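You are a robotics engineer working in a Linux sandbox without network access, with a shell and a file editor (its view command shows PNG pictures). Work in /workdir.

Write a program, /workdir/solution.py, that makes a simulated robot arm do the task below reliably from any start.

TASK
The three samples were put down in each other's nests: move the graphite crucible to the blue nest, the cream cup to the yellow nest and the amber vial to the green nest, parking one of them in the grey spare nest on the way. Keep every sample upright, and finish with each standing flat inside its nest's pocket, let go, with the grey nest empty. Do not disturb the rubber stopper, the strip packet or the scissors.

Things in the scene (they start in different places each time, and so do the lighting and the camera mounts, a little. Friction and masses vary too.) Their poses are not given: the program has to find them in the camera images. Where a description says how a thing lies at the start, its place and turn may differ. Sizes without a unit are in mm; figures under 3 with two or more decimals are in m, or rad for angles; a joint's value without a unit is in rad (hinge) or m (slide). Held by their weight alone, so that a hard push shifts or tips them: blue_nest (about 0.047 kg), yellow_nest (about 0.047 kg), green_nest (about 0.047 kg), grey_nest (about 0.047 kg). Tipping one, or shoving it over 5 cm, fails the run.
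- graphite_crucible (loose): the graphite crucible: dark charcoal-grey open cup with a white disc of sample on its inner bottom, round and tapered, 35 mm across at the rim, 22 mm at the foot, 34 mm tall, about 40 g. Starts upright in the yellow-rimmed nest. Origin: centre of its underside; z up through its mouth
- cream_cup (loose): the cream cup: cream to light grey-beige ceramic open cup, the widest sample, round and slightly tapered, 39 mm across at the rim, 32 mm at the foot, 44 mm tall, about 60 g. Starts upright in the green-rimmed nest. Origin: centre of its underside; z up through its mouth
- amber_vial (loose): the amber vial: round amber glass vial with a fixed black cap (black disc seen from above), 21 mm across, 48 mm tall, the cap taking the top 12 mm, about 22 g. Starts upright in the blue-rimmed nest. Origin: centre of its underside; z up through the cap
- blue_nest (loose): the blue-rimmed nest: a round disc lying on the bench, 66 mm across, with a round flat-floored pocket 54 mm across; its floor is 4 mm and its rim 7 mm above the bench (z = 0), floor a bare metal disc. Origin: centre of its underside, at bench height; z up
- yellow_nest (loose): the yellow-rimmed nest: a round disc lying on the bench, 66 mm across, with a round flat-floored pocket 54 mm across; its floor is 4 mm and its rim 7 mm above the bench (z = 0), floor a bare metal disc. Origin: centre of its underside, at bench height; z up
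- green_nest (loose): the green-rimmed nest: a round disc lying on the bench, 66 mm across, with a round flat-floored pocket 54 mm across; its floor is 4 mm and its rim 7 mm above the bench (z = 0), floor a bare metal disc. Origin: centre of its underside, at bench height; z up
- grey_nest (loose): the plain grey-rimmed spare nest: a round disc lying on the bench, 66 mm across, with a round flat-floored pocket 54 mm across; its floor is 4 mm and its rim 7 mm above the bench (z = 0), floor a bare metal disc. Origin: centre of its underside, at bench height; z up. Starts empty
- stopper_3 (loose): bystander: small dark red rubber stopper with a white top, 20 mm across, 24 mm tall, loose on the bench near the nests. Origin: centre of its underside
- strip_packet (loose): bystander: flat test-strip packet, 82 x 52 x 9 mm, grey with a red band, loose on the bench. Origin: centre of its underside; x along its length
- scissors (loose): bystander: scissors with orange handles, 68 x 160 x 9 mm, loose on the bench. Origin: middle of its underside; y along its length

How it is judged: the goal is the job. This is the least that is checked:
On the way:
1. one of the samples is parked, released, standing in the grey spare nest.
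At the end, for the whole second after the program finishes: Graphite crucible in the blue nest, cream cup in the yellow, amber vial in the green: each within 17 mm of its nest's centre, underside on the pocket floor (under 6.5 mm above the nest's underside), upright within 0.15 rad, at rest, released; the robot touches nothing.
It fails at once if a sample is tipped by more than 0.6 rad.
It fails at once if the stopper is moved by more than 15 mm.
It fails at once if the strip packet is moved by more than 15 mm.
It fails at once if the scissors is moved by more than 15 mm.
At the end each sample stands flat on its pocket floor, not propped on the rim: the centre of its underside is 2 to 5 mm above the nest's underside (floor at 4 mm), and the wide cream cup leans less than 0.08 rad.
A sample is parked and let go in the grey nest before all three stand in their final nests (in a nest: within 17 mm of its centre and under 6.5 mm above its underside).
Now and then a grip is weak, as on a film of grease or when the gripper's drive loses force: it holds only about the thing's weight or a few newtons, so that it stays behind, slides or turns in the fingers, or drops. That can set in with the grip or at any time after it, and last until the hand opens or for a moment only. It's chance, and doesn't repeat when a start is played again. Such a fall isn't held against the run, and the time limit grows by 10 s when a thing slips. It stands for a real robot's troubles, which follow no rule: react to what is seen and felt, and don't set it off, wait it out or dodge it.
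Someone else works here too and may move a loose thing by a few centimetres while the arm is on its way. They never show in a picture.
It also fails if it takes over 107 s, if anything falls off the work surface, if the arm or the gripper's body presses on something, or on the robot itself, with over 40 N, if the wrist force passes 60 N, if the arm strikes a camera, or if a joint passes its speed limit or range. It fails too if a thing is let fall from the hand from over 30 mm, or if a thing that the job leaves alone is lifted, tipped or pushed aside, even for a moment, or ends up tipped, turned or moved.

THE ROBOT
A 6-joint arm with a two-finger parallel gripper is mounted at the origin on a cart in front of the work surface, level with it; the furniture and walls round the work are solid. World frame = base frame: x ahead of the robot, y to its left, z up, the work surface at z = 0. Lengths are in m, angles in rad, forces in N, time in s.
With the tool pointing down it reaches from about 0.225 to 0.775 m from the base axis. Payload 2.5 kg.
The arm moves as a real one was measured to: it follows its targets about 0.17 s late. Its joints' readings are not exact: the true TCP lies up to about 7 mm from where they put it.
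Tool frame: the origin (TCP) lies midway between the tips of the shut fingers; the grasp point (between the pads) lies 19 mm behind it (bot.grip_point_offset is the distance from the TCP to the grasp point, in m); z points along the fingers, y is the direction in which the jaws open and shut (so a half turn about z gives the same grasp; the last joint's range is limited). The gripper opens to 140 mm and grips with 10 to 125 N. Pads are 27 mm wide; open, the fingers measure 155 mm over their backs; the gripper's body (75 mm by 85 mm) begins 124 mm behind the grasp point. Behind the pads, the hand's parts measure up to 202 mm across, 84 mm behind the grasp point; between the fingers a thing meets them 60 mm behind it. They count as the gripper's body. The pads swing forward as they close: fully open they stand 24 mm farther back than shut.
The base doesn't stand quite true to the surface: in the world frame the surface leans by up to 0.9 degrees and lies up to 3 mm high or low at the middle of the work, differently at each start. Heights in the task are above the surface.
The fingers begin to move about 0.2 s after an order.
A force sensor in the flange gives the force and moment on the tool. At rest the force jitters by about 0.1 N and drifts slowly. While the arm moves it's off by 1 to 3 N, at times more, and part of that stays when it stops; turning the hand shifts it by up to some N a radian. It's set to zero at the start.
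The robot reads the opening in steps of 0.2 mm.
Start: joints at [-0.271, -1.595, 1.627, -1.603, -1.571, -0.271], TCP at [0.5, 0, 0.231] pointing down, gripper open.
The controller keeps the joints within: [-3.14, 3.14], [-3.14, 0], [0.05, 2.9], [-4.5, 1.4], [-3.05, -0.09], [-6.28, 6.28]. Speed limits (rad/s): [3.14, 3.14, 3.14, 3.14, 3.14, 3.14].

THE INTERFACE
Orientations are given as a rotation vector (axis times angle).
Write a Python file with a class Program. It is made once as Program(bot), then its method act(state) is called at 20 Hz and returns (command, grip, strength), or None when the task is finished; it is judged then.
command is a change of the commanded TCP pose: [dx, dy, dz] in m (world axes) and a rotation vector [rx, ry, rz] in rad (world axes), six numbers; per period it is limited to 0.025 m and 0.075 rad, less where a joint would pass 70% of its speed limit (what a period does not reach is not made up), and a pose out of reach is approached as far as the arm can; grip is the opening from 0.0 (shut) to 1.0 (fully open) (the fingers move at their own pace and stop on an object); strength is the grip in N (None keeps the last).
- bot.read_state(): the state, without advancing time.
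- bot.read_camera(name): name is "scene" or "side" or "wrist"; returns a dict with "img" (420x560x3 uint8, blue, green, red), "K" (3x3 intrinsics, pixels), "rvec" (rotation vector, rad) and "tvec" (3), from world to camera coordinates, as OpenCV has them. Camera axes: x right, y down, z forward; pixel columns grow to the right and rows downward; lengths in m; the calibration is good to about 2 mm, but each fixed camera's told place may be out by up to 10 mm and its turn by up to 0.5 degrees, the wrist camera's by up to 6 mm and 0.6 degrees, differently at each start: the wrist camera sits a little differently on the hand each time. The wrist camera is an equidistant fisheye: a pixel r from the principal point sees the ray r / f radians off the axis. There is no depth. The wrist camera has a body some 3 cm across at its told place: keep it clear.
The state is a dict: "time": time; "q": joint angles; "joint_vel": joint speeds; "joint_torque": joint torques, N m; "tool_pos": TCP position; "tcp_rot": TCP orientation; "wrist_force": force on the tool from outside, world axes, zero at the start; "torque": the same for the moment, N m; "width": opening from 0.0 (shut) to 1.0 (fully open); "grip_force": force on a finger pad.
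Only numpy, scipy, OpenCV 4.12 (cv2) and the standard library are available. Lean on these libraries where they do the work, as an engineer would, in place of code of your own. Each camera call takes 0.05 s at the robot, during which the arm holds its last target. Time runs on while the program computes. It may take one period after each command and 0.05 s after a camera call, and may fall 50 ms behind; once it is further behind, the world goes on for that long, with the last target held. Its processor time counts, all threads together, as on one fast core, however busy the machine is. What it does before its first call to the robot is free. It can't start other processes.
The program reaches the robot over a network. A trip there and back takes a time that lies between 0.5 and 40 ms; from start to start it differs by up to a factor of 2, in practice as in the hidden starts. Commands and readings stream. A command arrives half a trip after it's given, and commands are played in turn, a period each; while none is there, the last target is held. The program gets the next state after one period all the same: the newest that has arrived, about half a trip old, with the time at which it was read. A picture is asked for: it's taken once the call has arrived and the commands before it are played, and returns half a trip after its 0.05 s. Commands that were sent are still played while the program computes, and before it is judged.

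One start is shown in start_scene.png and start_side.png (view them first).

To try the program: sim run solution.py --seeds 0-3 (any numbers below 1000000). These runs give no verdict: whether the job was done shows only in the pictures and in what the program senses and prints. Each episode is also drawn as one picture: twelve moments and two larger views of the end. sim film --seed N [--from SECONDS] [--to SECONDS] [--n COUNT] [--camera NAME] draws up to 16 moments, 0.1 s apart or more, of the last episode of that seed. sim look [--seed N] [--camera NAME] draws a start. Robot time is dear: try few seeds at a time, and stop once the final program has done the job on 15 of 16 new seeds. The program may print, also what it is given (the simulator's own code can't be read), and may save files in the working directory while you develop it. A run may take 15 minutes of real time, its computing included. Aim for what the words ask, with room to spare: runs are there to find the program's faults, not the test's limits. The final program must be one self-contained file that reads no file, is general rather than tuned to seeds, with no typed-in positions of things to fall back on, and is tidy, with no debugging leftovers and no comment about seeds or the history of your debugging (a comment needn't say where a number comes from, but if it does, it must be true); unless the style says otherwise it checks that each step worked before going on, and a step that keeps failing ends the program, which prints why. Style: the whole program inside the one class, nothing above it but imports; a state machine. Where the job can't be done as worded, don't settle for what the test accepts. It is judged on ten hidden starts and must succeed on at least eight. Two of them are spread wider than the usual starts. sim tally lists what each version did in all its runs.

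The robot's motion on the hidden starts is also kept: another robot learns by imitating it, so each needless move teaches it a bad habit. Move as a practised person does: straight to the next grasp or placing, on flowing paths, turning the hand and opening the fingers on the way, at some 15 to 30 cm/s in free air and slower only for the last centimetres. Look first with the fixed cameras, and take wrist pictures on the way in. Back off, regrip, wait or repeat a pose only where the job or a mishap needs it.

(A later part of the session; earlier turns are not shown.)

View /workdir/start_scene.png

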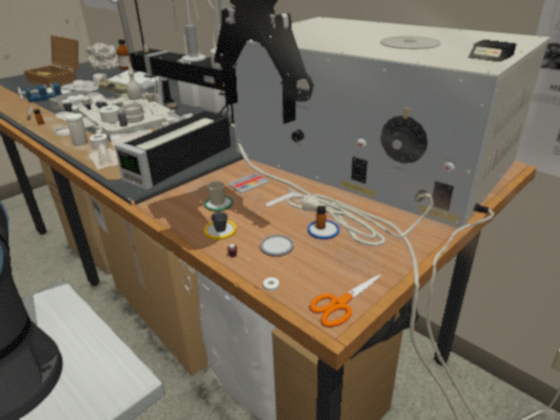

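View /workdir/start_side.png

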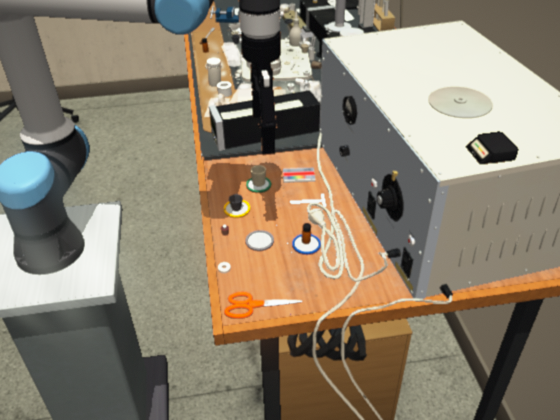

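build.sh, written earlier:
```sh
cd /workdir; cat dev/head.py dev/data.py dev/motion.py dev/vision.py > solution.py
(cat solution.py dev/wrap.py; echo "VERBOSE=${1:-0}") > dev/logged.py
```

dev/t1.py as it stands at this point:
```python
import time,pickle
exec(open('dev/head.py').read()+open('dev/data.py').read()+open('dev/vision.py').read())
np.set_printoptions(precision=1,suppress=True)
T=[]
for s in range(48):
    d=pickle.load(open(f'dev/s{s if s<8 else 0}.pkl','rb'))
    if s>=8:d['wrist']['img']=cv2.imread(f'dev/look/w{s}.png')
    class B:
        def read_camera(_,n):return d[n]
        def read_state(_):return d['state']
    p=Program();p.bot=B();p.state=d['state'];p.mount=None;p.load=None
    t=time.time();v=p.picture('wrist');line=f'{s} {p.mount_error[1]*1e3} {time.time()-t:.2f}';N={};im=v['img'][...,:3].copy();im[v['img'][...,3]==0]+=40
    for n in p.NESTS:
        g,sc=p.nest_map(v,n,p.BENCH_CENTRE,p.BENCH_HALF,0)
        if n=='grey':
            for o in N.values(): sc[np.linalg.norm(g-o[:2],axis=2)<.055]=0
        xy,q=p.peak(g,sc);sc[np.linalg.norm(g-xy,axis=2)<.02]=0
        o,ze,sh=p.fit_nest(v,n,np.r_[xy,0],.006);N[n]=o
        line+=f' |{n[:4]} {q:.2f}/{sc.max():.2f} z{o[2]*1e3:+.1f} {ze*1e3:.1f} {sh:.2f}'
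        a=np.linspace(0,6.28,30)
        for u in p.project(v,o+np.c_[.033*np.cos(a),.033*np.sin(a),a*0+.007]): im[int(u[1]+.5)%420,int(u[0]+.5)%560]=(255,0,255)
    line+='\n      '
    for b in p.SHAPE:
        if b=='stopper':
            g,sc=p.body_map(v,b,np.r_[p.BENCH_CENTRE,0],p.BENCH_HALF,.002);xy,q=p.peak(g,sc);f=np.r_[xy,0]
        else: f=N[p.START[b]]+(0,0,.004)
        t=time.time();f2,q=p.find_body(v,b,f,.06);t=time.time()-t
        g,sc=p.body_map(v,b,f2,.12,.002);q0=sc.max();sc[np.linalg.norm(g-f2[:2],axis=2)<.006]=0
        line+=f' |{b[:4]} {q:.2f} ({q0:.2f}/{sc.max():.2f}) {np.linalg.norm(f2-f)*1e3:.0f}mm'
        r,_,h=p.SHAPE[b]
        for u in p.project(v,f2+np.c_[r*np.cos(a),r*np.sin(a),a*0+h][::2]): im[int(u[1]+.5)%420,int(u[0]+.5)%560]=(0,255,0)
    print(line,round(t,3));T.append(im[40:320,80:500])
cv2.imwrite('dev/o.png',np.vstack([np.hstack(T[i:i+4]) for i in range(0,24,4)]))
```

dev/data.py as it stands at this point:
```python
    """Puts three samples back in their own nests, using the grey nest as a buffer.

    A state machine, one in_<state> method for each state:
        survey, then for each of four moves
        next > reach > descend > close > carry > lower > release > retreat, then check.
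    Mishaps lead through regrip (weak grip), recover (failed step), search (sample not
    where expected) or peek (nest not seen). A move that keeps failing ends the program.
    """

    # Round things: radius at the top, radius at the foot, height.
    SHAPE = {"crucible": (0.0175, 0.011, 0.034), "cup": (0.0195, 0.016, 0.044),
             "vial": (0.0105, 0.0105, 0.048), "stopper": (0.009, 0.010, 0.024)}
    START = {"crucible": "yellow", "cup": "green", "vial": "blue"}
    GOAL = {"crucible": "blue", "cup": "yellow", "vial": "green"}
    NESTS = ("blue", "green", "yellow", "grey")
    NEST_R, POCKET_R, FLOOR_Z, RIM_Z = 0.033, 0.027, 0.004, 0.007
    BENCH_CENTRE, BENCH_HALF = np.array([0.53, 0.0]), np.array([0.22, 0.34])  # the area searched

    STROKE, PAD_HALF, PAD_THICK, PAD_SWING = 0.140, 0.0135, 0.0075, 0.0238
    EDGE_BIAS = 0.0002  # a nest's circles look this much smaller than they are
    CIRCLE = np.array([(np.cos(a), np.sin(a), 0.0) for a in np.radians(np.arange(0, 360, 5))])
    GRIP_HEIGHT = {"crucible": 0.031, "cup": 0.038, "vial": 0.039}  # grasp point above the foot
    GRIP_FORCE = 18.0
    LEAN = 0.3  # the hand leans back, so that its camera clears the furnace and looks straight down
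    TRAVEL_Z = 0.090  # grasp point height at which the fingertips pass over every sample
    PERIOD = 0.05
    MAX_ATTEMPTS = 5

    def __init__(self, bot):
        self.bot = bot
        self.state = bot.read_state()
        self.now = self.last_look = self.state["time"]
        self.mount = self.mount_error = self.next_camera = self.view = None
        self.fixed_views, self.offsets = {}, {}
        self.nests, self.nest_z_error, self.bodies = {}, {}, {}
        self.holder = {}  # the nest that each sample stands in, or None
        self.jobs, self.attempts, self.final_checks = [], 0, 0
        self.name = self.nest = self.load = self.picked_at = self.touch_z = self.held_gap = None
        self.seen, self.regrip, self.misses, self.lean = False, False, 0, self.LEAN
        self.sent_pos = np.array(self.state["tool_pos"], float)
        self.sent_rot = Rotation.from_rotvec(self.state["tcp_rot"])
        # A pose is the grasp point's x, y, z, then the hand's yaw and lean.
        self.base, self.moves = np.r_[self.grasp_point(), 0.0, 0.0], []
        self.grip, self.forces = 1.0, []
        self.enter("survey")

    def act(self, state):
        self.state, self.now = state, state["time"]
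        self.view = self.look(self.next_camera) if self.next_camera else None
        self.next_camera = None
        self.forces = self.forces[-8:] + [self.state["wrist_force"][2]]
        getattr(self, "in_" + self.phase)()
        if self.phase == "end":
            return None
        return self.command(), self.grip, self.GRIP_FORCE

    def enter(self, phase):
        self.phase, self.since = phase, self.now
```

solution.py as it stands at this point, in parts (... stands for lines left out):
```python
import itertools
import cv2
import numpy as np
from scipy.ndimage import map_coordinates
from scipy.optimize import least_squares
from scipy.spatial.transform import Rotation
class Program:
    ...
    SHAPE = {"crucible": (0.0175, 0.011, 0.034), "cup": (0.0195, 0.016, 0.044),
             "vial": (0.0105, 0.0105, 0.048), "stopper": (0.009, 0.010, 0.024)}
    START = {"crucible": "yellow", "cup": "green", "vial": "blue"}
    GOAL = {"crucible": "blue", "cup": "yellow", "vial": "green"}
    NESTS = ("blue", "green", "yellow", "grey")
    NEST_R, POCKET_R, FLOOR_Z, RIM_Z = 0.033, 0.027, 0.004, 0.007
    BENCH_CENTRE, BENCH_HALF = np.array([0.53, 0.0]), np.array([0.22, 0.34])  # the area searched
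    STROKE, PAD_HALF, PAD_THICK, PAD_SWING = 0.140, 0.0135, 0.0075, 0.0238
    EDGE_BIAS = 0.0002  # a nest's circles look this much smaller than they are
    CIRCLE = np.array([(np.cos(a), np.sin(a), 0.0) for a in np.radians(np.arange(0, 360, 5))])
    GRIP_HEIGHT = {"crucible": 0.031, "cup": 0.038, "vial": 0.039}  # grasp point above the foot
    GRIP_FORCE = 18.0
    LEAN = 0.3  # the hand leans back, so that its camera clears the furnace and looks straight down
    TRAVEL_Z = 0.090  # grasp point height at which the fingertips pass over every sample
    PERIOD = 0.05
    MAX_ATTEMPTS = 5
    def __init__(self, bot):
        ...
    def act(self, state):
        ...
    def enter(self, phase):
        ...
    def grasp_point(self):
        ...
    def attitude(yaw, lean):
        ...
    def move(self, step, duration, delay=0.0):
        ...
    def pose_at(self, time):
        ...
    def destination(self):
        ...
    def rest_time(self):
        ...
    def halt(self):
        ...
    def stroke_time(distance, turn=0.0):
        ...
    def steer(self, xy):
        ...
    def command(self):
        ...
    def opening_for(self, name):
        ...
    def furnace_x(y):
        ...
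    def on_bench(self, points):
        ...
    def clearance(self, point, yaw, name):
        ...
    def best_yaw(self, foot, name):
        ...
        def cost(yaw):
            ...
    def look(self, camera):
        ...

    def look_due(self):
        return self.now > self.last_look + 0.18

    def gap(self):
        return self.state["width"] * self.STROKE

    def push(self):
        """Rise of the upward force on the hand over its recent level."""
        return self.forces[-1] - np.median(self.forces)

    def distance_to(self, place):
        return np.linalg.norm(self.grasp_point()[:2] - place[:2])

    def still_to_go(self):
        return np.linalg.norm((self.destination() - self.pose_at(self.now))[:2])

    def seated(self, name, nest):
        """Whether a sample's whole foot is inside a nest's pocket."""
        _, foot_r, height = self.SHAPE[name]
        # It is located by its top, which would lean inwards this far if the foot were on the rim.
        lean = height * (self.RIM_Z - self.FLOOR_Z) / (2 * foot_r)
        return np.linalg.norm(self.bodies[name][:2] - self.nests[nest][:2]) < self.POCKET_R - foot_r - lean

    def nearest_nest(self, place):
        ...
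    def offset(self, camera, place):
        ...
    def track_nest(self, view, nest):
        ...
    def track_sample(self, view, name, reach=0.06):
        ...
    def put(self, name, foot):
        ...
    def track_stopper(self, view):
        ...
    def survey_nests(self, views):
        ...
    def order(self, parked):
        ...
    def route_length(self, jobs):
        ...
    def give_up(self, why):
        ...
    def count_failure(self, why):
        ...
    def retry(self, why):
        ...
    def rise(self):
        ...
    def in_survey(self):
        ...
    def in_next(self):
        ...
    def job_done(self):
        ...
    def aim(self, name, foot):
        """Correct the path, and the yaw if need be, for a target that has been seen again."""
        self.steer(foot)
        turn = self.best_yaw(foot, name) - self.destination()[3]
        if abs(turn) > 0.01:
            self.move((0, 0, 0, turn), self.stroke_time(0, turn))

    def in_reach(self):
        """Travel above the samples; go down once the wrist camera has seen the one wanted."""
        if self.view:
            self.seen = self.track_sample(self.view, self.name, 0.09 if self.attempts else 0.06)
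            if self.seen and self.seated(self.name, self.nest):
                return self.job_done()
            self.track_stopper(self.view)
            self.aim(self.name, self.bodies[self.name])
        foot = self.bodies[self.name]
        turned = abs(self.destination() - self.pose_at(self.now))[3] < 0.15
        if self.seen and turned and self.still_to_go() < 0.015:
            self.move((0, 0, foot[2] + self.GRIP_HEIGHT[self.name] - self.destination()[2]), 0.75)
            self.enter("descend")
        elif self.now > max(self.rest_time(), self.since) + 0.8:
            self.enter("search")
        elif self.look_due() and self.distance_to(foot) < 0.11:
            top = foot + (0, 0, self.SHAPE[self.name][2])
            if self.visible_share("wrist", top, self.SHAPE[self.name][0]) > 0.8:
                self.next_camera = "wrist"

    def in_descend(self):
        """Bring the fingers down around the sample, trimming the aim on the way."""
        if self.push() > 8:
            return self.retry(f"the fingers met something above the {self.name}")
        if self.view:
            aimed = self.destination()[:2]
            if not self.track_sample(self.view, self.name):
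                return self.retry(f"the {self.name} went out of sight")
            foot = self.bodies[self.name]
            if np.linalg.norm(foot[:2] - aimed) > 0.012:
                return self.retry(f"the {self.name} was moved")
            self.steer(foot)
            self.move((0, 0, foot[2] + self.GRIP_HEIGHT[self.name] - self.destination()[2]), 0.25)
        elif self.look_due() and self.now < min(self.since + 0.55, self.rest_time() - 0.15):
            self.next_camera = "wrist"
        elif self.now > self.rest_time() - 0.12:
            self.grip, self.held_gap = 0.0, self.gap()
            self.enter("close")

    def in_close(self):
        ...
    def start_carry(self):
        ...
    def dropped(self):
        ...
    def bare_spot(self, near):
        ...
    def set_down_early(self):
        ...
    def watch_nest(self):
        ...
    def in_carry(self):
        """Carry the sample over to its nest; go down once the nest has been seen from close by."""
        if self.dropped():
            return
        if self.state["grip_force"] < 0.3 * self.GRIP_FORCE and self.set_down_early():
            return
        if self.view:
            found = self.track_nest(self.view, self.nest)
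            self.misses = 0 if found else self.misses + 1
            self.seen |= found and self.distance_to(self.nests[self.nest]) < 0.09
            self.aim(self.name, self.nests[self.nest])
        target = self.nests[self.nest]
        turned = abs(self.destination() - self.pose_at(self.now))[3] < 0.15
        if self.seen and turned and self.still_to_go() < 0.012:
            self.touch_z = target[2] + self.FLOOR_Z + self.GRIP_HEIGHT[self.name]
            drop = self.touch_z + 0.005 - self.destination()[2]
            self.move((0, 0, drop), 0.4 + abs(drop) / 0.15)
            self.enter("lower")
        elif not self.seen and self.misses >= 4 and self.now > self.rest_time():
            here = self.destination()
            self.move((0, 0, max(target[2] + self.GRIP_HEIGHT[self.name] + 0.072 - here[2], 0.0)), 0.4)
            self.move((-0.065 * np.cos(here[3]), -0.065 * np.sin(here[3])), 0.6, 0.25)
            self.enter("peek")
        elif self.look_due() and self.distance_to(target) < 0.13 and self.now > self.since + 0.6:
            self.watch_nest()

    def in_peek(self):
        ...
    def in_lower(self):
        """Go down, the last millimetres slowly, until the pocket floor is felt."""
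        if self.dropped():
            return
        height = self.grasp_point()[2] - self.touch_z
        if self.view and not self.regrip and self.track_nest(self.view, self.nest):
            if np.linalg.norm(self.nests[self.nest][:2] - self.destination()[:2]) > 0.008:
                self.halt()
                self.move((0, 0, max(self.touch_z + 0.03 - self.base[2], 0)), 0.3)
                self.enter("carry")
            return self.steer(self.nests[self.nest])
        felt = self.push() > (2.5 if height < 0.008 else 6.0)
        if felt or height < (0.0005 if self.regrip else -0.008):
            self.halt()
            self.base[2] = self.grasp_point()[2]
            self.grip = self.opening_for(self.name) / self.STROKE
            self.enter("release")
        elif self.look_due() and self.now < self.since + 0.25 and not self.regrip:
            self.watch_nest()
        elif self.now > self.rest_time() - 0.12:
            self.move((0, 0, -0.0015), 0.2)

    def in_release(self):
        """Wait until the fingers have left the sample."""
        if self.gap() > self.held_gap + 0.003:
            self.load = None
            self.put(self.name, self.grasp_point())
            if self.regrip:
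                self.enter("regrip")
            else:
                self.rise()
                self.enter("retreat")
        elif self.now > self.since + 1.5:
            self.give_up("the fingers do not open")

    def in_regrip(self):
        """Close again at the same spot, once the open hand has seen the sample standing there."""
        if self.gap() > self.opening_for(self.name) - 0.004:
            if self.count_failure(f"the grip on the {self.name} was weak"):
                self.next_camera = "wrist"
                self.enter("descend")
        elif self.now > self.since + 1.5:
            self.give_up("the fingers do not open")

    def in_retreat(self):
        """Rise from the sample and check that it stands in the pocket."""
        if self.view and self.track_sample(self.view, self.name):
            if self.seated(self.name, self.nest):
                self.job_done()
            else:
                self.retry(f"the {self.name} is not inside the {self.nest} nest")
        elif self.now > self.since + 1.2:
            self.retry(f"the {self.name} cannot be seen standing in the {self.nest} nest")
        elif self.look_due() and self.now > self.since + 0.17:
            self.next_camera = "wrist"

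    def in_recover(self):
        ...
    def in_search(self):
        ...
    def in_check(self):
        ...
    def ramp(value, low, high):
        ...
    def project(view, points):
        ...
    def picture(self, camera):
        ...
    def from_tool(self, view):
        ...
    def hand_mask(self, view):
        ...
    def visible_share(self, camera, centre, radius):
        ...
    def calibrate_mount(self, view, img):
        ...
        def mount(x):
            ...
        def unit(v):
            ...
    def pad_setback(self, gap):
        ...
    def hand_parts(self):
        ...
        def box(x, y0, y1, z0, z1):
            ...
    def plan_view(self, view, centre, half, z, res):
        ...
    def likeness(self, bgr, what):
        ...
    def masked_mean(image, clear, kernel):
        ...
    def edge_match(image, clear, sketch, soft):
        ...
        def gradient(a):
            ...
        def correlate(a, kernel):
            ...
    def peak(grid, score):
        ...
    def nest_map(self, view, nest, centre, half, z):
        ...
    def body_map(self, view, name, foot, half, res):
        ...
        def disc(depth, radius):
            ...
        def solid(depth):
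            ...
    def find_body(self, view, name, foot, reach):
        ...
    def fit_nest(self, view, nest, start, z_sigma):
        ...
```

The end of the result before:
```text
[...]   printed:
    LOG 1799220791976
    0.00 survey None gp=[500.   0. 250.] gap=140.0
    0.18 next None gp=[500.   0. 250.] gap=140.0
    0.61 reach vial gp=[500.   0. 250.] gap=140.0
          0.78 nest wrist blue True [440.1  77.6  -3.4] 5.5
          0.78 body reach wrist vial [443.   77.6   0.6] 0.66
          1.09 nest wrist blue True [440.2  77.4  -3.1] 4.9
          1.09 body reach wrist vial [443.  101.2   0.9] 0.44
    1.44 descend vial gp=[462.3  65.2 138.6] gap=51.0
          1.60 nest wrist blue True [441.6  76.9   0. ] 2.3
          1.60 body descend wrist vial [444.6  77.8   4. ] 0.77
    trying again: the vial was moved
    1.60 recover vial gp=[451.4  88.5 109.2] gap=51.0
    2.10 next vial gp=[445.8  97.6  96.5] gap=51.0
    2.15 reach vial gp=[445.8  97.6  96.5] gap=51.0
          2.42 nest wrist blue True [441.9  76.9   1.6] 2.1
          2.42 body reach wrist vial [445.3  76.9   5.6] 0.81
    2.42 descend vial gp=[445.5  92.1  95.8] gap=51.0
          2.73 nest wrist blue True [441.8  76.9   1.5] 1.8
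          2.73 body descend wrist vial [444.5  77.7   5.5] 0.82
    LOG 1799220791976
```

```bash
cd /workdir; sh dev/build.sh 0; cat > dev/inject.py <<'E'

_Logged = Program
class Program(_Logged):
    def push(s): return 0 if s.name=='crucible' and s.phase=='lower' else super().push()
    def act(s,st):
        r=super().act(st)
        if s.name=='crucible' and s.phase=='lower' and s.grasp_point()[2]-s.touch_z<.002: r=(r[0],.0352/.14,10); s.held_gap=.0327
        if s.phase in('release','retreat') and s.name=='crucible': print('%.2f'%s.now,s.phase,'gap %.1f'%(s.gap()*1e3),'h %.1f'%((s.grasp_point()[2]-s.touch_z)*1e3),st['wrist_force'].round(1))
        if s.name=='cup' and s.now>s.since+.6: print('gap',s.gap());return None
        return r
E
cat dev/logged.py dev/inject.py > dev/faulty.py; sim run dev/faulty.py --seeds 1000-1000; python3 -c "
exec(open('dev/rl.py').read())
sheet(1799220791976,(150,350,150,410),f=2,cols=3,sel=(0.5,1.7))"
```

View /workdir/dev/o.png

```text
seed 1000: ran (11.92 s, 0.38 s of it while the program computed)
  peaks (forces smoothed over 0.04 s; joint_speed as a share of its limit): {'wrist_N': 21.1, 'joint_speed': 0.56}; upsets: ['grey_nest was moved 30 mm at 1.0 s']
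  printed:
    LOG 1799220932874
          shift side grey [-10.5  27.5]
       4.05 vial touch +1.8 mm, Fz 15.1, gap 19.3
            seated off [1.6 0.7 4. ] yaw 0.00
      !! 9.00 lower crucible gf 0.0 [  21. -129.    3.]
       9.40 crucible touch -8.1 mm, Fz 12.7, gap 35.2
    9.40 release gap 35.2 h -8.1 [-4.7  0.6 12.7]
    9.45 release gap 35.2 h -8.3 [-6.3  1.1 19.5]
    9.50 release gap 35.2 h -8.3 [-5.1  0.7 16.9]
    9.55 release gap 35.2 h -7.9 [-0.4  0.2  7.4]
    9.60 release gap 35.2 h -7.7 [-0.2  0.2  3.9]
    9.65 retreat gap 40.4 h -7.7 [-1.3  0.   0.5]
    9.70 retreat gap 40.4 h -7.7 [-1.2  0.1 -0.2]
    9.75 retreat gap 40.4 h -7.5 [-1.2  0.2 -0.6]
    9.80 retreat gap 40.4 h -6.6 [-1.2 -0.2 -0.8]
    9.85 retreat gap 40.4 h -4.3 [-1.8 -0.5 -0.9]
            seated off [ 0.8 -0.1  4. ] yaw 0.00
    gap 0.04035600000000001
seed 1000 drawn, picture: /workdir/pics/film_51_1000.png
1 run
```

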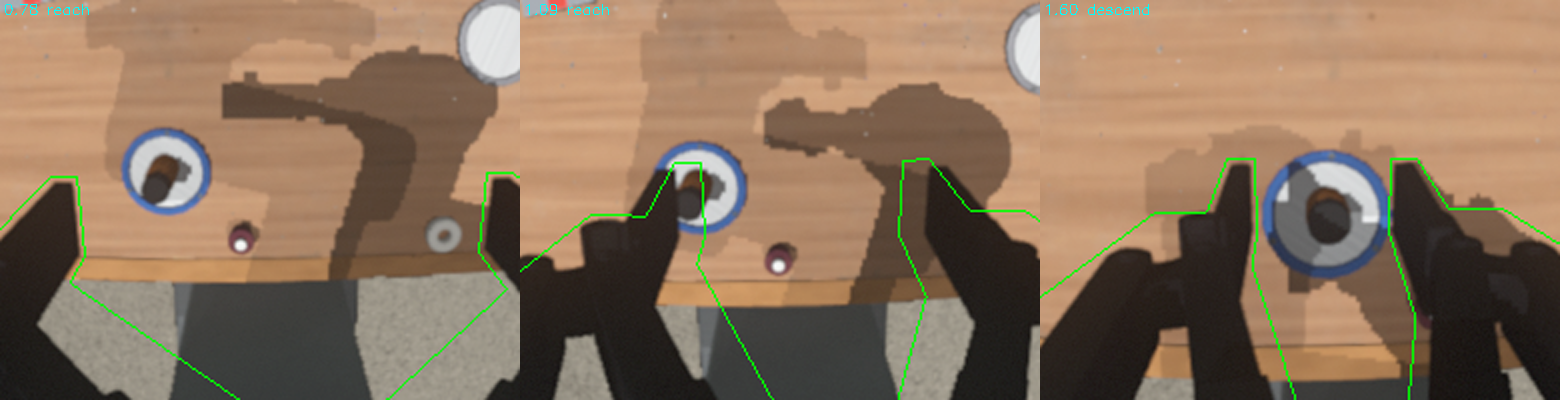

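```bash
cd /workdir; python3 - <<'E'
def sub(s,a,b):
    assert s.count(a)==1,(s.count(a),a); return s.replace(a,b)
def cut(s,a,b,new):
    i=s.index(a);j=s.index(b,i) if b else len(s);return s[:i]+new+s[j:]
s=open('dev/motion.py').read()
s=sub(s,'''        if felt or height < (0.0005 if self.regrip else -0.008):
''','''        # A weak grip slides on touching down, so nothing is felt; the fingertips must stay above the rim.
        lowest = 0.0005 if self.regrip else -0.001 if self.grip_is_weak() else -0.004
        if felt or height < lowest:
''')
s=sub(s,'''self.state["grip_force"] < 0.3 * self.GRIP_FORCE and''','''self.grip_is_weak() and''')
s=sub(s,'''    def push(self):''','''    def fingers_open(self):
        """Whether the fingers have arrived at the opening for the present sample."""
        return abs(self.gap() - self.opening_for(self.name)) < 0.005

    def grip_is_weak(self):
        return self.state["grip_force"] < 0.3 * self.GRIP_FORCE

    def push(self):''')
s=cut(s,"    def in_release(","    def in_retreat(",'''    def in_release(self):
        """Wait until the fingers are wide open, then rise, or close again after a weak grip."""
        if self.fingers_open():
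            self.load = None
            self.put(self.name, self.grasp_point())
            if not self.regrip:
                self.rise()
                self.enter("retreat")
            elif self.count_failure(f"the grip on the {self.name} was weak"):
                self.next_camera = "wrist"
                self.enter("descend")
        elif self.now > self.since + 1.5:
            self.give_up("the fingers do not open")

''')
s=cut(s,"    def in_reach(","    def in_descend(",'''    def sample_in_sight(self):
        radius, _, height = self.SHAPE[self.name]
        return self.visible_share("wrist", self.bodies[self.name] + (0, 0, height), radius) > 0.8

    def arriving(self, within):
        """Whether the travel has so little left that the way down can blend into it."""
        left = abs(self.destination() - self.pose_at(self.now))
        return np.hypot(*left[:2]) < within and left[2] < 0.03 and left[3] < 0.15

    def in_reach(self):
        """Travel above the samples; go down once the wrist camera has seen the one wanted."""
        if self.view and self.sample_in_sight():
            self.seen = self.track_sample(self.view, self.name, 0.09 if self.attempts else 0.06)
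            if self.seen and self.seated(self.name, self.nest):
                return self.job_done()
            self.track_stopper(self.view)
            self.aim(self.name, self.bodies[self.name])
        foot = self.bodies[self.name]
        if self.seen and self.arriving(0.015):
            self.move((0, 0, foot[2] + self.GRIP_HEIGHT[self.name] - self.destination()[2]), 0.75)
            self.enter("descend")
        elif self.now > max(self.rest_time(), self.since) + 0.8:
            self.enter("search")
        elif self.look_due() and self.distance_to(foot) < 0.11 and self.fingers_open() and self.sample_in_sight():
            self.next_camera = "wrist"

''')
s=cut(s,"    def still_to_go(","    def seated(","")
s=sub(s,'''        turned = abs(self.destination() - self.pose_at(self.now))[3] < 0.15
        if self.seen and turned and self.still_to_go() < 0.012:''','''        if self.seen and self.arriving(0.012):''')
open('dev/motion.py','w').write(s)
s=open('dev/data.py').read()
s=sub(s,'"crucible": 0.031','"crucible": 0.033')
s=cut(s,"    Mishaps lead",'    """\n','''    A weak grip leads to lower > release > descend on the spot. Other mishaps lead through
    recover (failed step), search (sample not where expected) or peek (nest not seen).
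    A move that keeps failing ends the program.
''')
open('dev/data.py','w').write(s)
E
sh dev/build.sh 0; cat dev/logged.py dev/inject.py > dev/faulty.py; sim run dev/faulty.py --seeds 1000-1000;  sim run dev/logged.py --seeds 1003-1003; sim run dev/logged.py --seeds 40-43 | grep -v drawn
```

```text
seed 1000: ran (12.13 s, 0.34 s of it while the program computed)
  peaks (forces smoothed over 0.04 s; joint_speed as a share of its limit): {'wrist_N': 17.15, 'joint_speed': 0.45}; upsets: ['grey_nest was moved 30 mm at 1.0 s']
  printed:
    LOG 1799221036578
          shift side grey [-10.5  27.5]
       4.52 vial touch +1.7 mm, Fz 10.9, gap 19.3
            seated off [1.9 0.7 4. ] yaw 0.00
      !! 9.52 lower crucible gf 0.1 [  21. -128.    2.]
       9.52 crucible touch -1.7 mm, Fz 0.9, gap 35.1
    9.52 release gap 35.1 h -1.7 [-1.6  0.2  0.9]
    9.57 release gap 35.2 h -2.9 [-1.2 -0.   0.8]
    9.62 release gap 35.2 h -3.3 [-1.3  0.   0.1]
    9.67 release gap 35.2 h -3.0 [-1.2  0.1  1.1]
    9.72 release gap 35.2 h -2.5 [-1.2  0.1  0.8]
    9.77 release gap 43.1 h -2.2 [-1.5  0.2  1.2]
    9.82 release gap 55.4 h -2.0 [-0.8 -0.3  1. ]
    9.87 retreat gap 64.5 h -1.8 [-1.2 -0.2  0.5]
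    9.92 retreat gap 65.0 h -1.8 [-1.1  0.4  0.6]
    9.97 retreat gap 65.0 h -1.6 [-0.9 -0.   0.5]
    10.02 retreat gap 65.0 h -0.8 [-1. -0. -0.]
    10.07 retreat gap 65.0 h 1.2 [-1.1 -0.1 -0.3]
            seated off [0.3 0.3 4. ] yaw 0.00
    gap 0.068913
seed 1000 drawn, picture: /workdir/pics/film_52_1000.png
1 run
seed 1003: ran (23.28 s, 0.45 s of it while the program computed)
  peaks (forces smoothed over 0.04 s; joint_speed as a share of its limit): {'wrist_N': 16.32, 'joint_speed': 0.35}; upsets: ['grey_nest was moved 34 mm at 1.0 s']
  printed:
    LOG 1799221106522
       5.26 vial touch +0.4 mm, Fz 10.8, gap 19.0
            seated off [ 1.  -0.7  4. ] yaw 0.00
       10.14 crucible touch -0.7 mm, Fz 7.2, gap 32.7
            seated off [ 1.  -0.7  4. ] yaw 0.00
       15.89 cup touch +1.7 mm, Fz 7.9, gap 36.8
            seated off [ 0.5 -0.6  4. ] yaw 0.00
       20.84 vial touch +0.8 mm, Fz 6.8, gap 19.0
            seated off [ 1.5 -0.8  4. ] yaw 0.00
    all three samples were set down in their own nests
    21.88 end vial gp=[ 635.1 -246.8   91.5] gap=51.0
seed 1003 drawn, picture: /workdir/pics/film_53_1003.png
1 run
seed 40: ran (22.72 s, 0.47 s of it while the program computed)
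  peaks (forces smoothed over 0.04 s; joint_speed as a share of its limit): {'wrist_N': 17.16, 'joint_speed': 0.37}
  printed:
    LOG 1799221212580
       5.59 cup touch -1.5 mm, Fz 3.3, gap 36.8
            seated off [ 2.6 -2.2  4. ] yaw 0.00
       10.60 vial touch +2.7 mm, Fz 9.4, gap 19.0
            seated off [ 0.7 -0.8  4. ] yaw 0.00
       15.67 crucible touch -0.3 mm, Fz 7.8, gap 32.5
            seated off [ 3.3 -1.3  4. ] yaw 0.00
      !! 19.68 lower cup gf 4.2 [-76.  90.  39.]
      !! 19.79 lower cup gf 22.3 [-81.  96.  34.]
       20.24 cup touch +4.5 mm, Fz 5.2, gap 36.4
            seated off [-0.8 -2.5  4. ] yaw 0.00
    all three samples were set down in their own nests
    21.29 end cup gp=[462.  -50.4  93.9] gap=68.9
seed 41: ran (26.39 s, 0.48 s of it while the program computed)
  peaks (forces smoothed over 0.04 s; joint_speed as a share of its limit): {'wrist_N': 22.73, 'joint_speed': 0.45}; upsets: ['grey_nest was moved 15 mm at 1.0 s']
  printed:
    LOG 1799221213114
      !! 2.70 carry vial gf 6.1 [-0.  0.  1.]
       3.45 vial touch -0.0 mm, Fz 0.2, gap 20.5
    trying again: the grip on the vial was weak
      !! 4.52 carry vial gf 19.7 [ 0. -0.  0.]
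          shift side grey [  1.6 -14.8]
       6.51 vial touch +1.9 mm, Fz 11.1, gap 19.0
            seated off [ 0.9 -0.4  4. ] yaw 0.00
       12.33 crucible touch +1.6 mm, Fz 8.0, gap 32.7
            seated off [-0.1 -0.7  4. ] yaw 0.00
       18.52 cup touch -2.6 mm, Fz 15.8, gap 36.9
            seated off [ 1.6 -0.5  4. ] yaw 0.00
       23.94 vial touch -0.3 mm, Fz 12.3, gap 19.0
            seated off [0.9 0.  4. ] yaw 0.00
    all three samples were set down in their own nests
    24.98 end vial gp=[415.  134.7  92.7] gap=51.0
seed 42: ran (24.03 s, 0.49 s of it while the program computed)
  peaks (forces smoothed over 0.04 s; joint_speed as a share of its limit): {'wrist_N': 19.1, 'joint_speed': 0.34}
  printed:
    LOG 1799221212573
       4.90 cup touch -1.2 mm, Fz 14.2, gap 36.9
            seated off [-0.  -0.9  4. ] yaw 0.00
       10.58 vial touch +0.0 mm, Fz 7.2, gap 19.2
            seated off [ 1.2 -1.6  4. ] yaw 0.00
       16.13 crucible touch +0.8 mm, Fz 8.7, gap 32.5
            seated off [-0.2  0.   4. ] yaw 0.00
      !! 19.70 carry cup gf 7.1 [ 1.  4. 47.]
      !! 19.75 carry cup gf 20.6 [ 2.  8. 50.]
       21.59 cup touch +4.0 mm, Fz 4.7, gap 36.6
            seated off [-0.2 -2.2  4. ] yaw 0.25
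    all three samples were set down in their own nests
    22.62 end cup gp=[495.2 199.1  96.2] gap=68.9
seed 43: ran (28.85 s, 0.48 s of it while the program computed)
  peaks (forces smoothed over 0.04 s; joint_speed as a share of its limit): {'wrist_N': 19.44, 'joint_speed': 0.44}
  printed:
    LOG 1799221212471
       4.50 vial touch +3.6 mm, Fz 12.2, gap 19.2
            seated off [ 0.1 -0.8  4. ] yaw 0.00
      !! 7.67 carry crucible gf 4.8 [0. 0. 1.]
      !! 7.72 lower crucible gf 19.2 [-0. -0.  1.]
       8.17 crucible touch +2.0 mm, Fz 2.9, gap 32.5
    trying again: the grip on the crucible was weak
       11.73 crucible touch +0.2 mm, Fz 9.1, gap 32.7
            seated off [0.7 0.1 4. ] yaw 0.75
       18.50 cup touch +0.1 mm, Fz 8.1, gap 36.9
            seated off [-0.9 -0.   4. ] yaw 0.75
      !! 22.02 carry vial gf 2.8 [-0.  0.  1.]
       22.67 vial touch +0.0 mm, Fz 1.1, gap 20.5
    trying again: the grip on the vial was weak
      !! 23.78 carry vial gf 20.0 [ 0. -0.  0.]
       26.38 vial touch -0.6 mm, Fz 7.7, gap 19.2
            seated off [ 2.2 -1.2  4. ] yaw 0.75
    all three samples were set down in their own nests
    27.43 end vial gp=[ 621.1 -179.6   97. ] gap=51.0
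4 run
```

```bash
cd /workdir; md5sum solution.py; sim run solution.py --seeds 2000-2007 | tee dev/f2.txt | grep -v drawn;  sim run solution.py --seeds 2008-2015 | tee -a dev/f2.txt | grep -v drawn
cat > dev/ends.py <<'E'
import cv2,numpy as np,re,sys
fs=re.findall(r'picture: (\S+)',open(sys.argv[1]).read());T=[]
for f in fs:
    im=cv2.imread(f)[675:,600:][130:370,190:430];T.append(cv2.putText(cv2.resize(im,None,fx=2,fy=2,interpolation=cv2.INTER_CUBIC),f[-8:-4],(3,18),0,.7,(255,255,0),2))
cv2.imwrite('dev/o.png',np.vstack([np.hstack(T[i:i+4]) for i in range(0,len(T),4)]))
E
python3 dev/ends.py dev/f2.txt
```

View /workdir/dev/o.png

```text
79278489112859ec3dcb7f9b0a0d4859  solution.py
seed 2000: ran (24.42 s, 0.49 s of it while the program computed)
  peaks (forces smoothed over 0.04 s; joint_speed as a share of its limit): {'wrist_N': 16.17, 'joint_speed': 0.37}; upsets: ['grey_nest was moved 18 mm at 1.1 s']
  printed:
    all three samples were set down in their own nests
seed 2001: ran (25.57 s, 0.56 s of it while the program computed)
  peaks (forces smoothed over 0.04 s; joint_speed as a share of its limit): {'wrist_N': 15.51, 'joint_speed': 0.43}
  printed:
    all three samples were set down in their own nests
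seed 2002: ran (23.39 s, 0.51 s of it while the program computed)
  peaks (forces smoothed over 0.04 s; joint_speed as a share of its limit): {'wrist_N': 16.54, 'joint_speed': 0.42}
  printed:
    all three samples were set down in their own nests
seed 2003: ran (24.36 s, 0.47 s of it while the program computed)
  peaks (forces smoothed over 0.04 s; joint_speed as a share of its limit): {'wrist_N': 17.06, 'joint_speed': 0.45}
  printed:
    all three samples were set down in their own nests
seed 2004: ran (24.72 s, 0.46 s of it while the program computed)
  peaks (forces smoothed over 0.04 s; joint_speed as a share of its limit): {'wrist_N': 25.39, 'joint_speed': 0.49}; upsets: ['grey_nest was moved 35 mm at 1.0 s']
  printed:
    all three samples were set down in their own nests
seed 2005: ran (24.58 s, 0.51 s of it while the program computed)
  peaks (forces smoothed over 0.04 s; joint_speed as a share of its limit): {'wrist_N': 15.63, 'joint_speed': 0.31}; upsets: ['grey_nest was moved 27 mm at 4.5 s']
  printed:
    all three samples were set down in their own nests
seed 2006: ran (29.32 s, 0.47 s of it while the program computed)
  peaks (forces smoothed over 0.04 s; joint_speed as a share of its limit): {'wrist_N': 32.58, 'joint_speed': 0.37}; upsets: ['grey_nest was moved 24 mm at 1.0 s']
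  printed:
    trying again: the grip on the vial was weak
    trying again: the grip on the crucible was weak
    all three samples were set down in their own nests
seed 2007: ran (27.8 s, 0.48 s of it while the program computed)
  peaks (forces smoothed over 0.04 s; joint_speed as a share of its limit): {'wrist_N': 27.28, 'joint_speed': 0.39}; upsets: ['grey_nest was moved 34 mm at 1.0 s']
  printed:
    trying again: the grip on the vial was weak
    trying again: the grip on the vial was weak
    all three samples were set down in their own nests
8 run
seed 2008: ran (24.85 s, 0.48 s of it while the program computed)
  peaks (forces smoothed over 0.04 s; joint_speed as a share of its limit): {'wrist_N': 20.38, 'joint_speed': 0.43}
  printed:
    trying again: the grip on the crucible was weak
    all three samples were set down in their own nests
seed 2009: ran (23.57 s, 0.51 s of it while the program computed)
  peaks (forces smoothed over 0.04 s; joint_speed as a share of its limit): {'wrist_N': 18.14, 'joint_speed': 0.38}; upsets: ['grey_nest was moved 31 mm at 3.3 s']
  printed:
    all three samples were set down in their own nests
seed 2010: ran (26.63 s, 0.53 s of it while the program computed)
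  peaks (forces smoothed over 0.04 s; joint_speed as a share of its limit): {'wrist_N': 17.93, 'joint_speed': 0.37}
  printed:
    trying again: the grip on the vial was weak
    all three samples were set down in their own nests
seed 2011: ran (24.26 s, 0.55 s of it while the program computed)
  peaks (forces smoothed over 0.04 s; joint_speed as a share of its limit): {'wrist_N': 18.63, 'joint_speed': 0.3}; upsets: ['grey_nest was moved 30 mm at 3.8 s']
  printed:
    all three samples were set down in their own nests
seed 2012: ran (22.47 s, 0.49 s of it while the program computed)
  peaks (forces smoothed over 0.04 s; joint_speed as a share of its limit): {'wrist_N': 20.14, 'joint_speed': 0.41}
  printed:
    all three samples were set down in their own nests
seed 2013: ran (26.78 s, 0.51 s of it while the program computed)
  peaks (forces smoothed over 0.04 s; joint_speed as a share of its limit): {'wrist_N': 24.4, 'joint_speed': 0.28}; upsets: ['grey_nest was moved 24 mm at 1.1 s']
  printed:
    trying again: the grip on the vial was weak
    all three samples were set down in their own nests
seed 2014: ran (24.77 s, 0.46 s of it while the program computed)
  peaks (forces smoothed over 0.04 s; joint_speed as a share of its limit): {'wrist_N': 18.23, 'joint_speed': 0.44}; upsets: ['grey_nest was moved 28 mm at 1.0 s']
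  printed:
    all three samples were set down in their own nests
seed 2015: ran (24.21 s, 0.56 s of it while the program computed)
  peaks (forces smoothed over 0.04 s; joint_speed as a share of its limit): {'wrist_N': 19.54, 'joint_speed': 0.28}; upsets: ['grey_nest was moved 31 mm at 4.5 s']
  printed:
    all three samples were set down in their own nests
8 run
```

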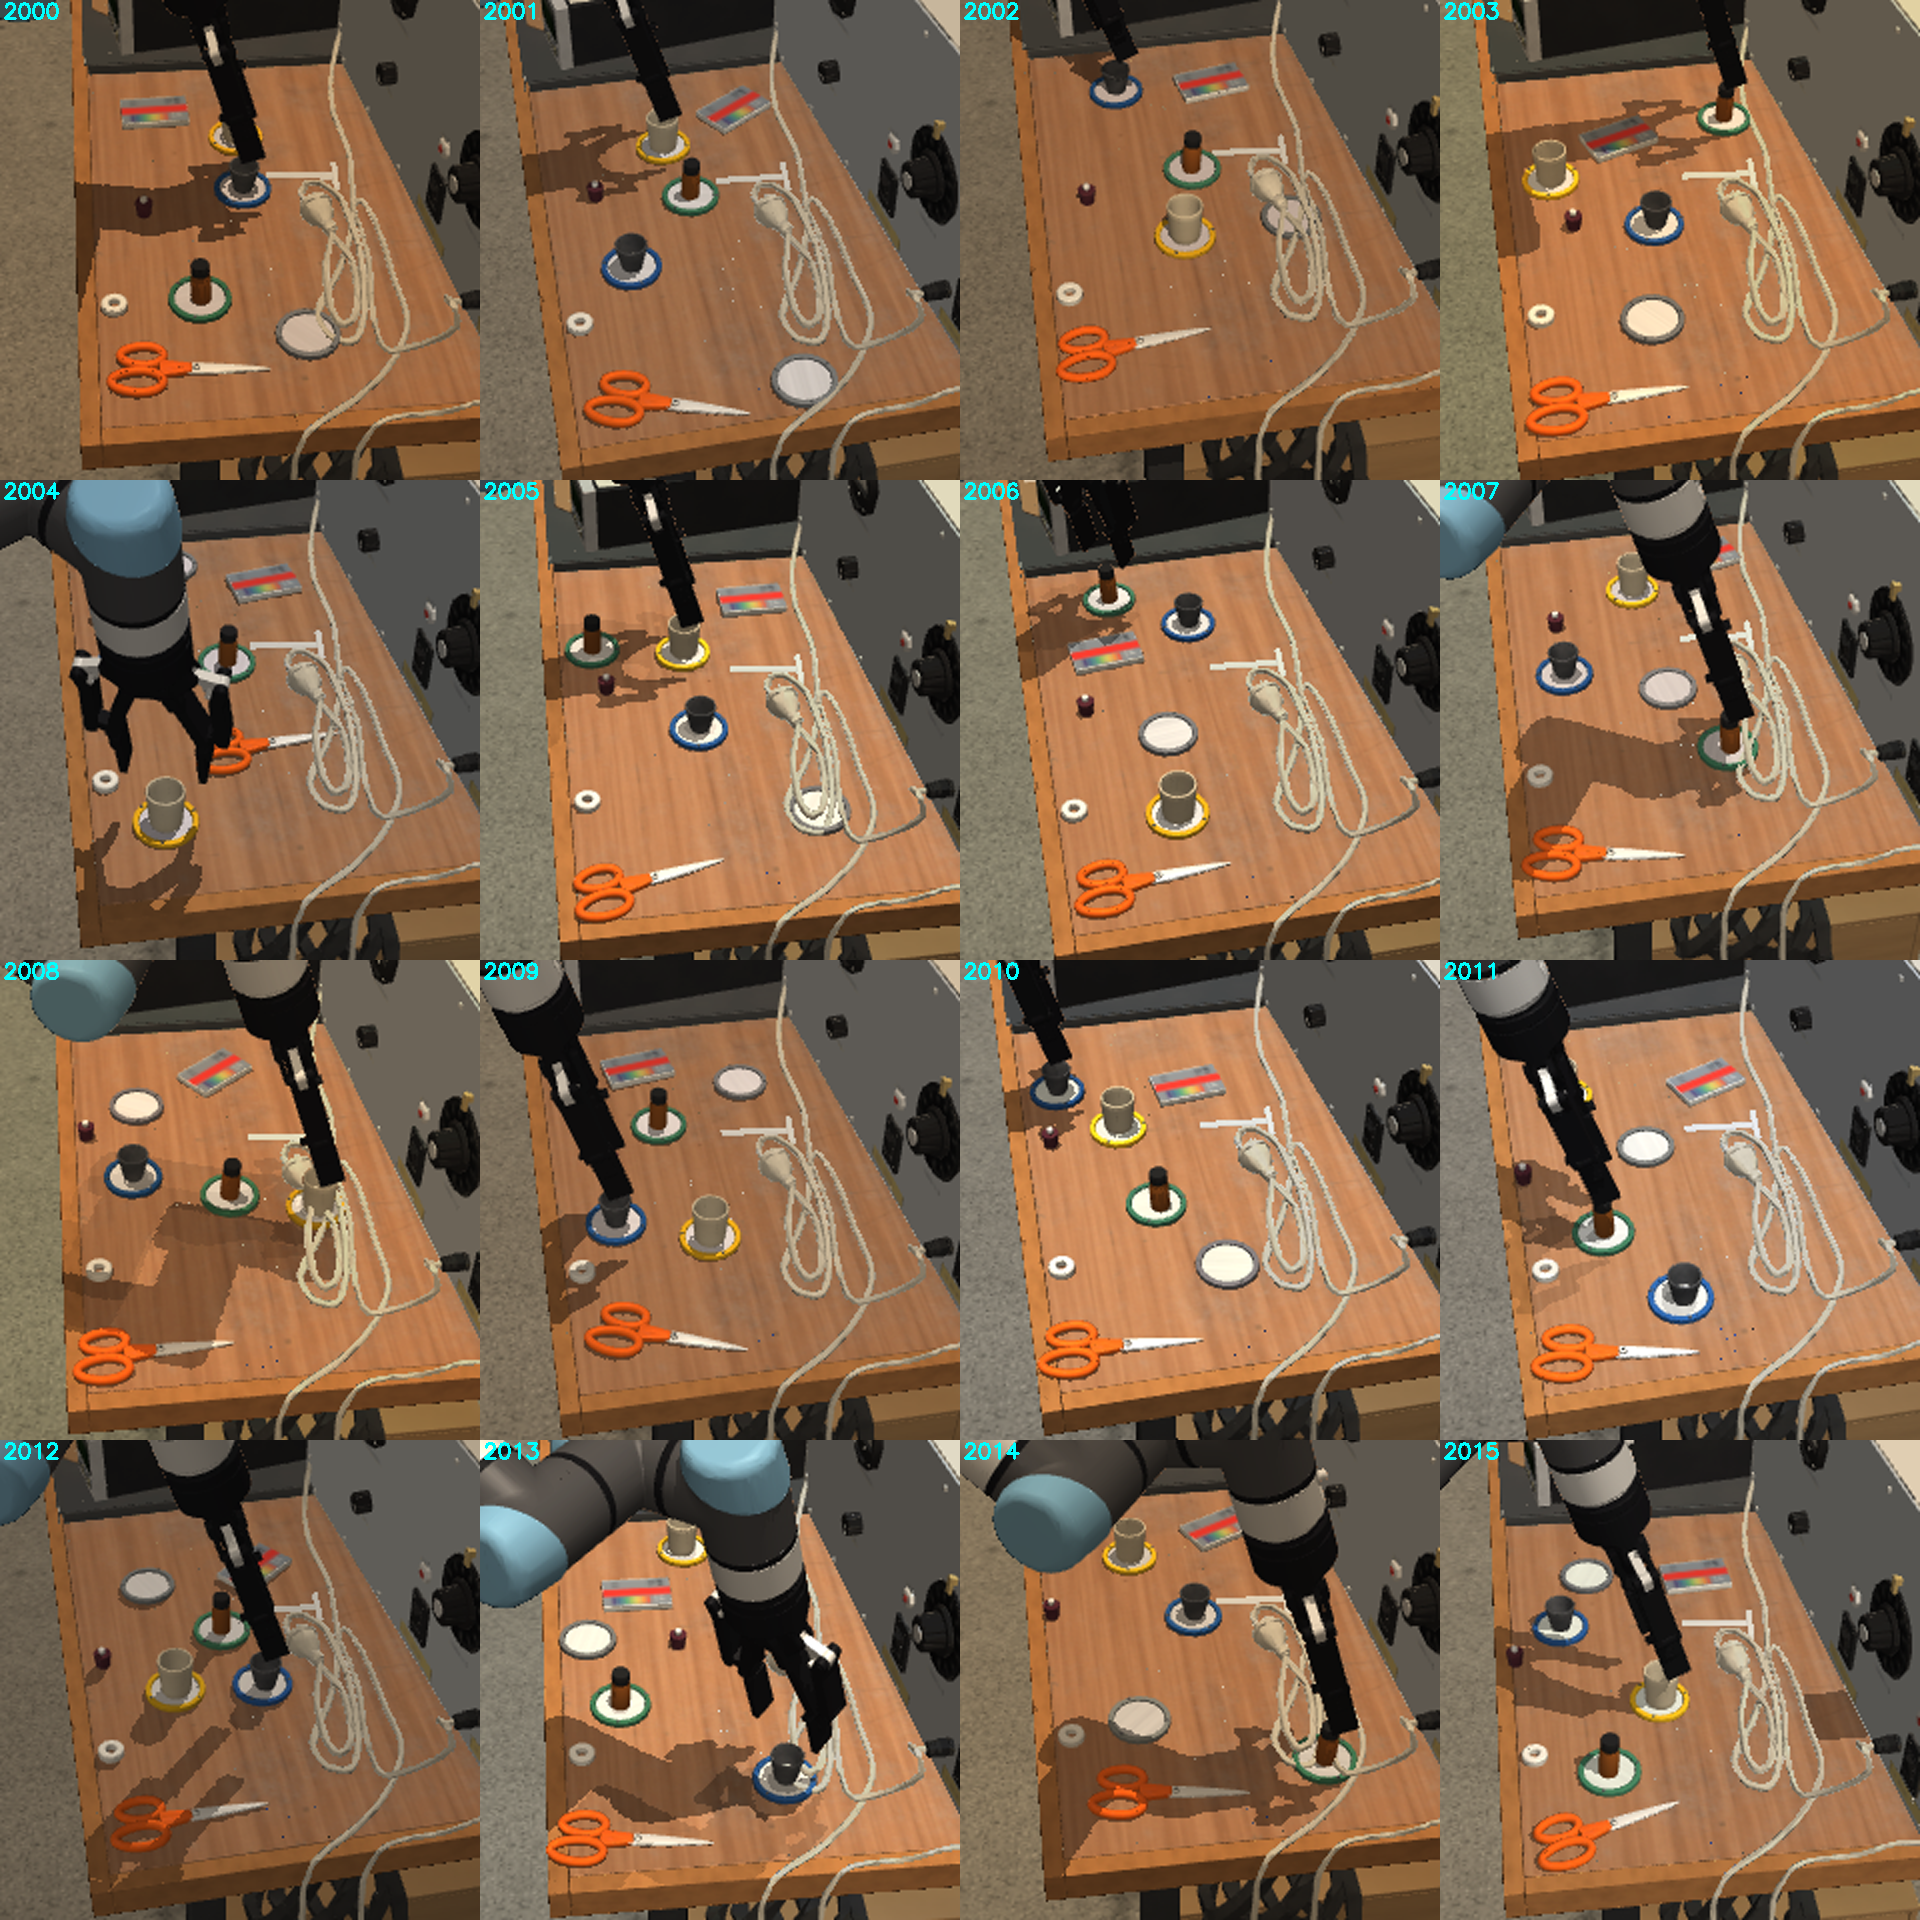

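```bash
cd /workdir; python3 -c "
import cv2,numpy as np,re
fs=re.findall(r'picture: (\S+)',open('dev/f2.txt').read())
T=[cv2.resize(cv2.imread(f)[450:675,900:1200][70:190,60:220],None,fx=4,fy=4,interpolation=cv2.INTER_CUBIC) for f in fs if f[-8:-4] in('2000','2004','2011')]
cv2.imwrite('dev/o.png',np.hstack(T))"; sim tally; md5sum solution.py; grep -n 'print\|open(\|seed' solution.py; wc -l solution.py
```

View /workdir/dev/o.png

```text
versions 1-2: 9 runs
version 3, dev/logged.py: 4 runs, on seeds 9-12; peak wrist force 18 N, highest fall 0 mm, largest shift of a thing to be left alone 0 mm
version 4, dev/logged.py: 8 runs, on seeds 13-20; peak wrist force 70 N, highest fall 0 mm, largest shift of a thing to be left alone 0 mm
version 5, dev/logged.py: 9 runs, on seeds 13,21-28; peak wrist force 33 N, highest fall 0 mm, largest shift of a thing to be left alone 0 mm
version 6, dev/faulty.py: 3 runs, on seeds 29-31; peak wrist force 30 N, highest fall 0 mm, largest shift of a thing to be left alone 0 mm
version 7, dev/logged.py: 4 runs, on seeds 32-35; peak wrist force 18 N, highest fall 0 mm, largest shift of a thing to be left alone 0 mm
version 8, dev/faulty.py: 3 runs, on seeds 36-38; peak wrist force 19 N, highest fall 44 mm, largest shift of a thing to be left alone 0 mm
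version 9, solution.py: 8 runs, on seeds 1000-1007; peak wrist force 27 N, highest fall 0 mm, largest shift of a thing to be left alone 0 mm
version 10, dev/logged.py: 2 runs, on seeds 1000,1003; peak wrist force 18 N, highest fall 0 mm, largest shift of a thing to be left alone 0 mm
version 11, dev/faulty.py: 1 runs, on seeds 1000; peak wrist force 21 N, highest fall 0 mm, largest shift of a thing to be left alone 0 mm
version 12, dev/faulty.py: 1 runs, on seeds 1000; peak wrist force 17 N, highest fall 0 mm, largest shift of a thing to be left alone 0 mm
version 13, dev/logged.py: 5 runs, on seeds 40-43,1003; peak wrist force 23 N, highest fall 0 mm, largest shift of a thing to be left alone 0 mm
version 14, solution.py as it stands: 16 runs, on seeds 2000-2015; peak wrist force 33 N, highest fall 0 mm, largest shift of a thing to be left alone 0 mm
79278489112859ec3dcb7f9b0a0d4859  solution.py
179:    def fingers_open(self):
318:        print("stopping:", why)
327:        print("trying again:", why)
412:        elif self.look_due() and self.distance_to(foot) < 0.11 and self.fingers_open() and self.sample_in_sight():
578:        if self.fingers_open():
637:            print("all three samples were set down in their own nests")
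931 solution.py
```

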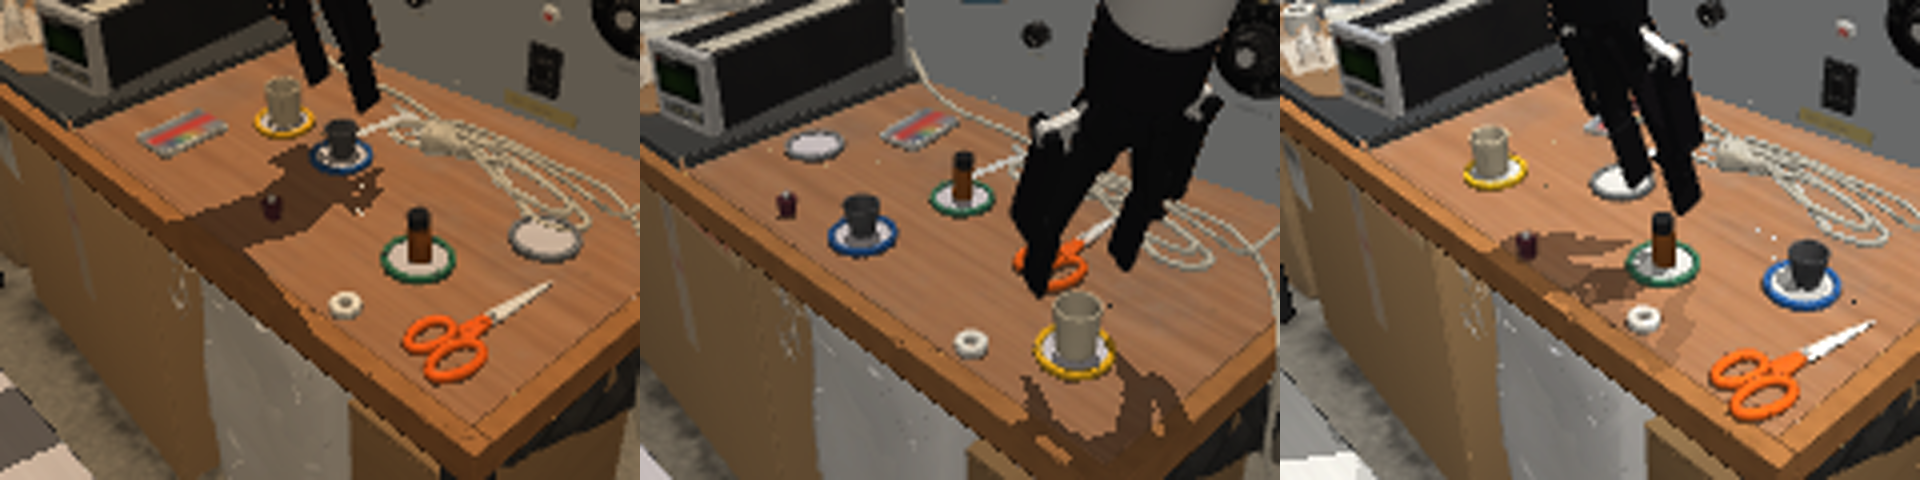

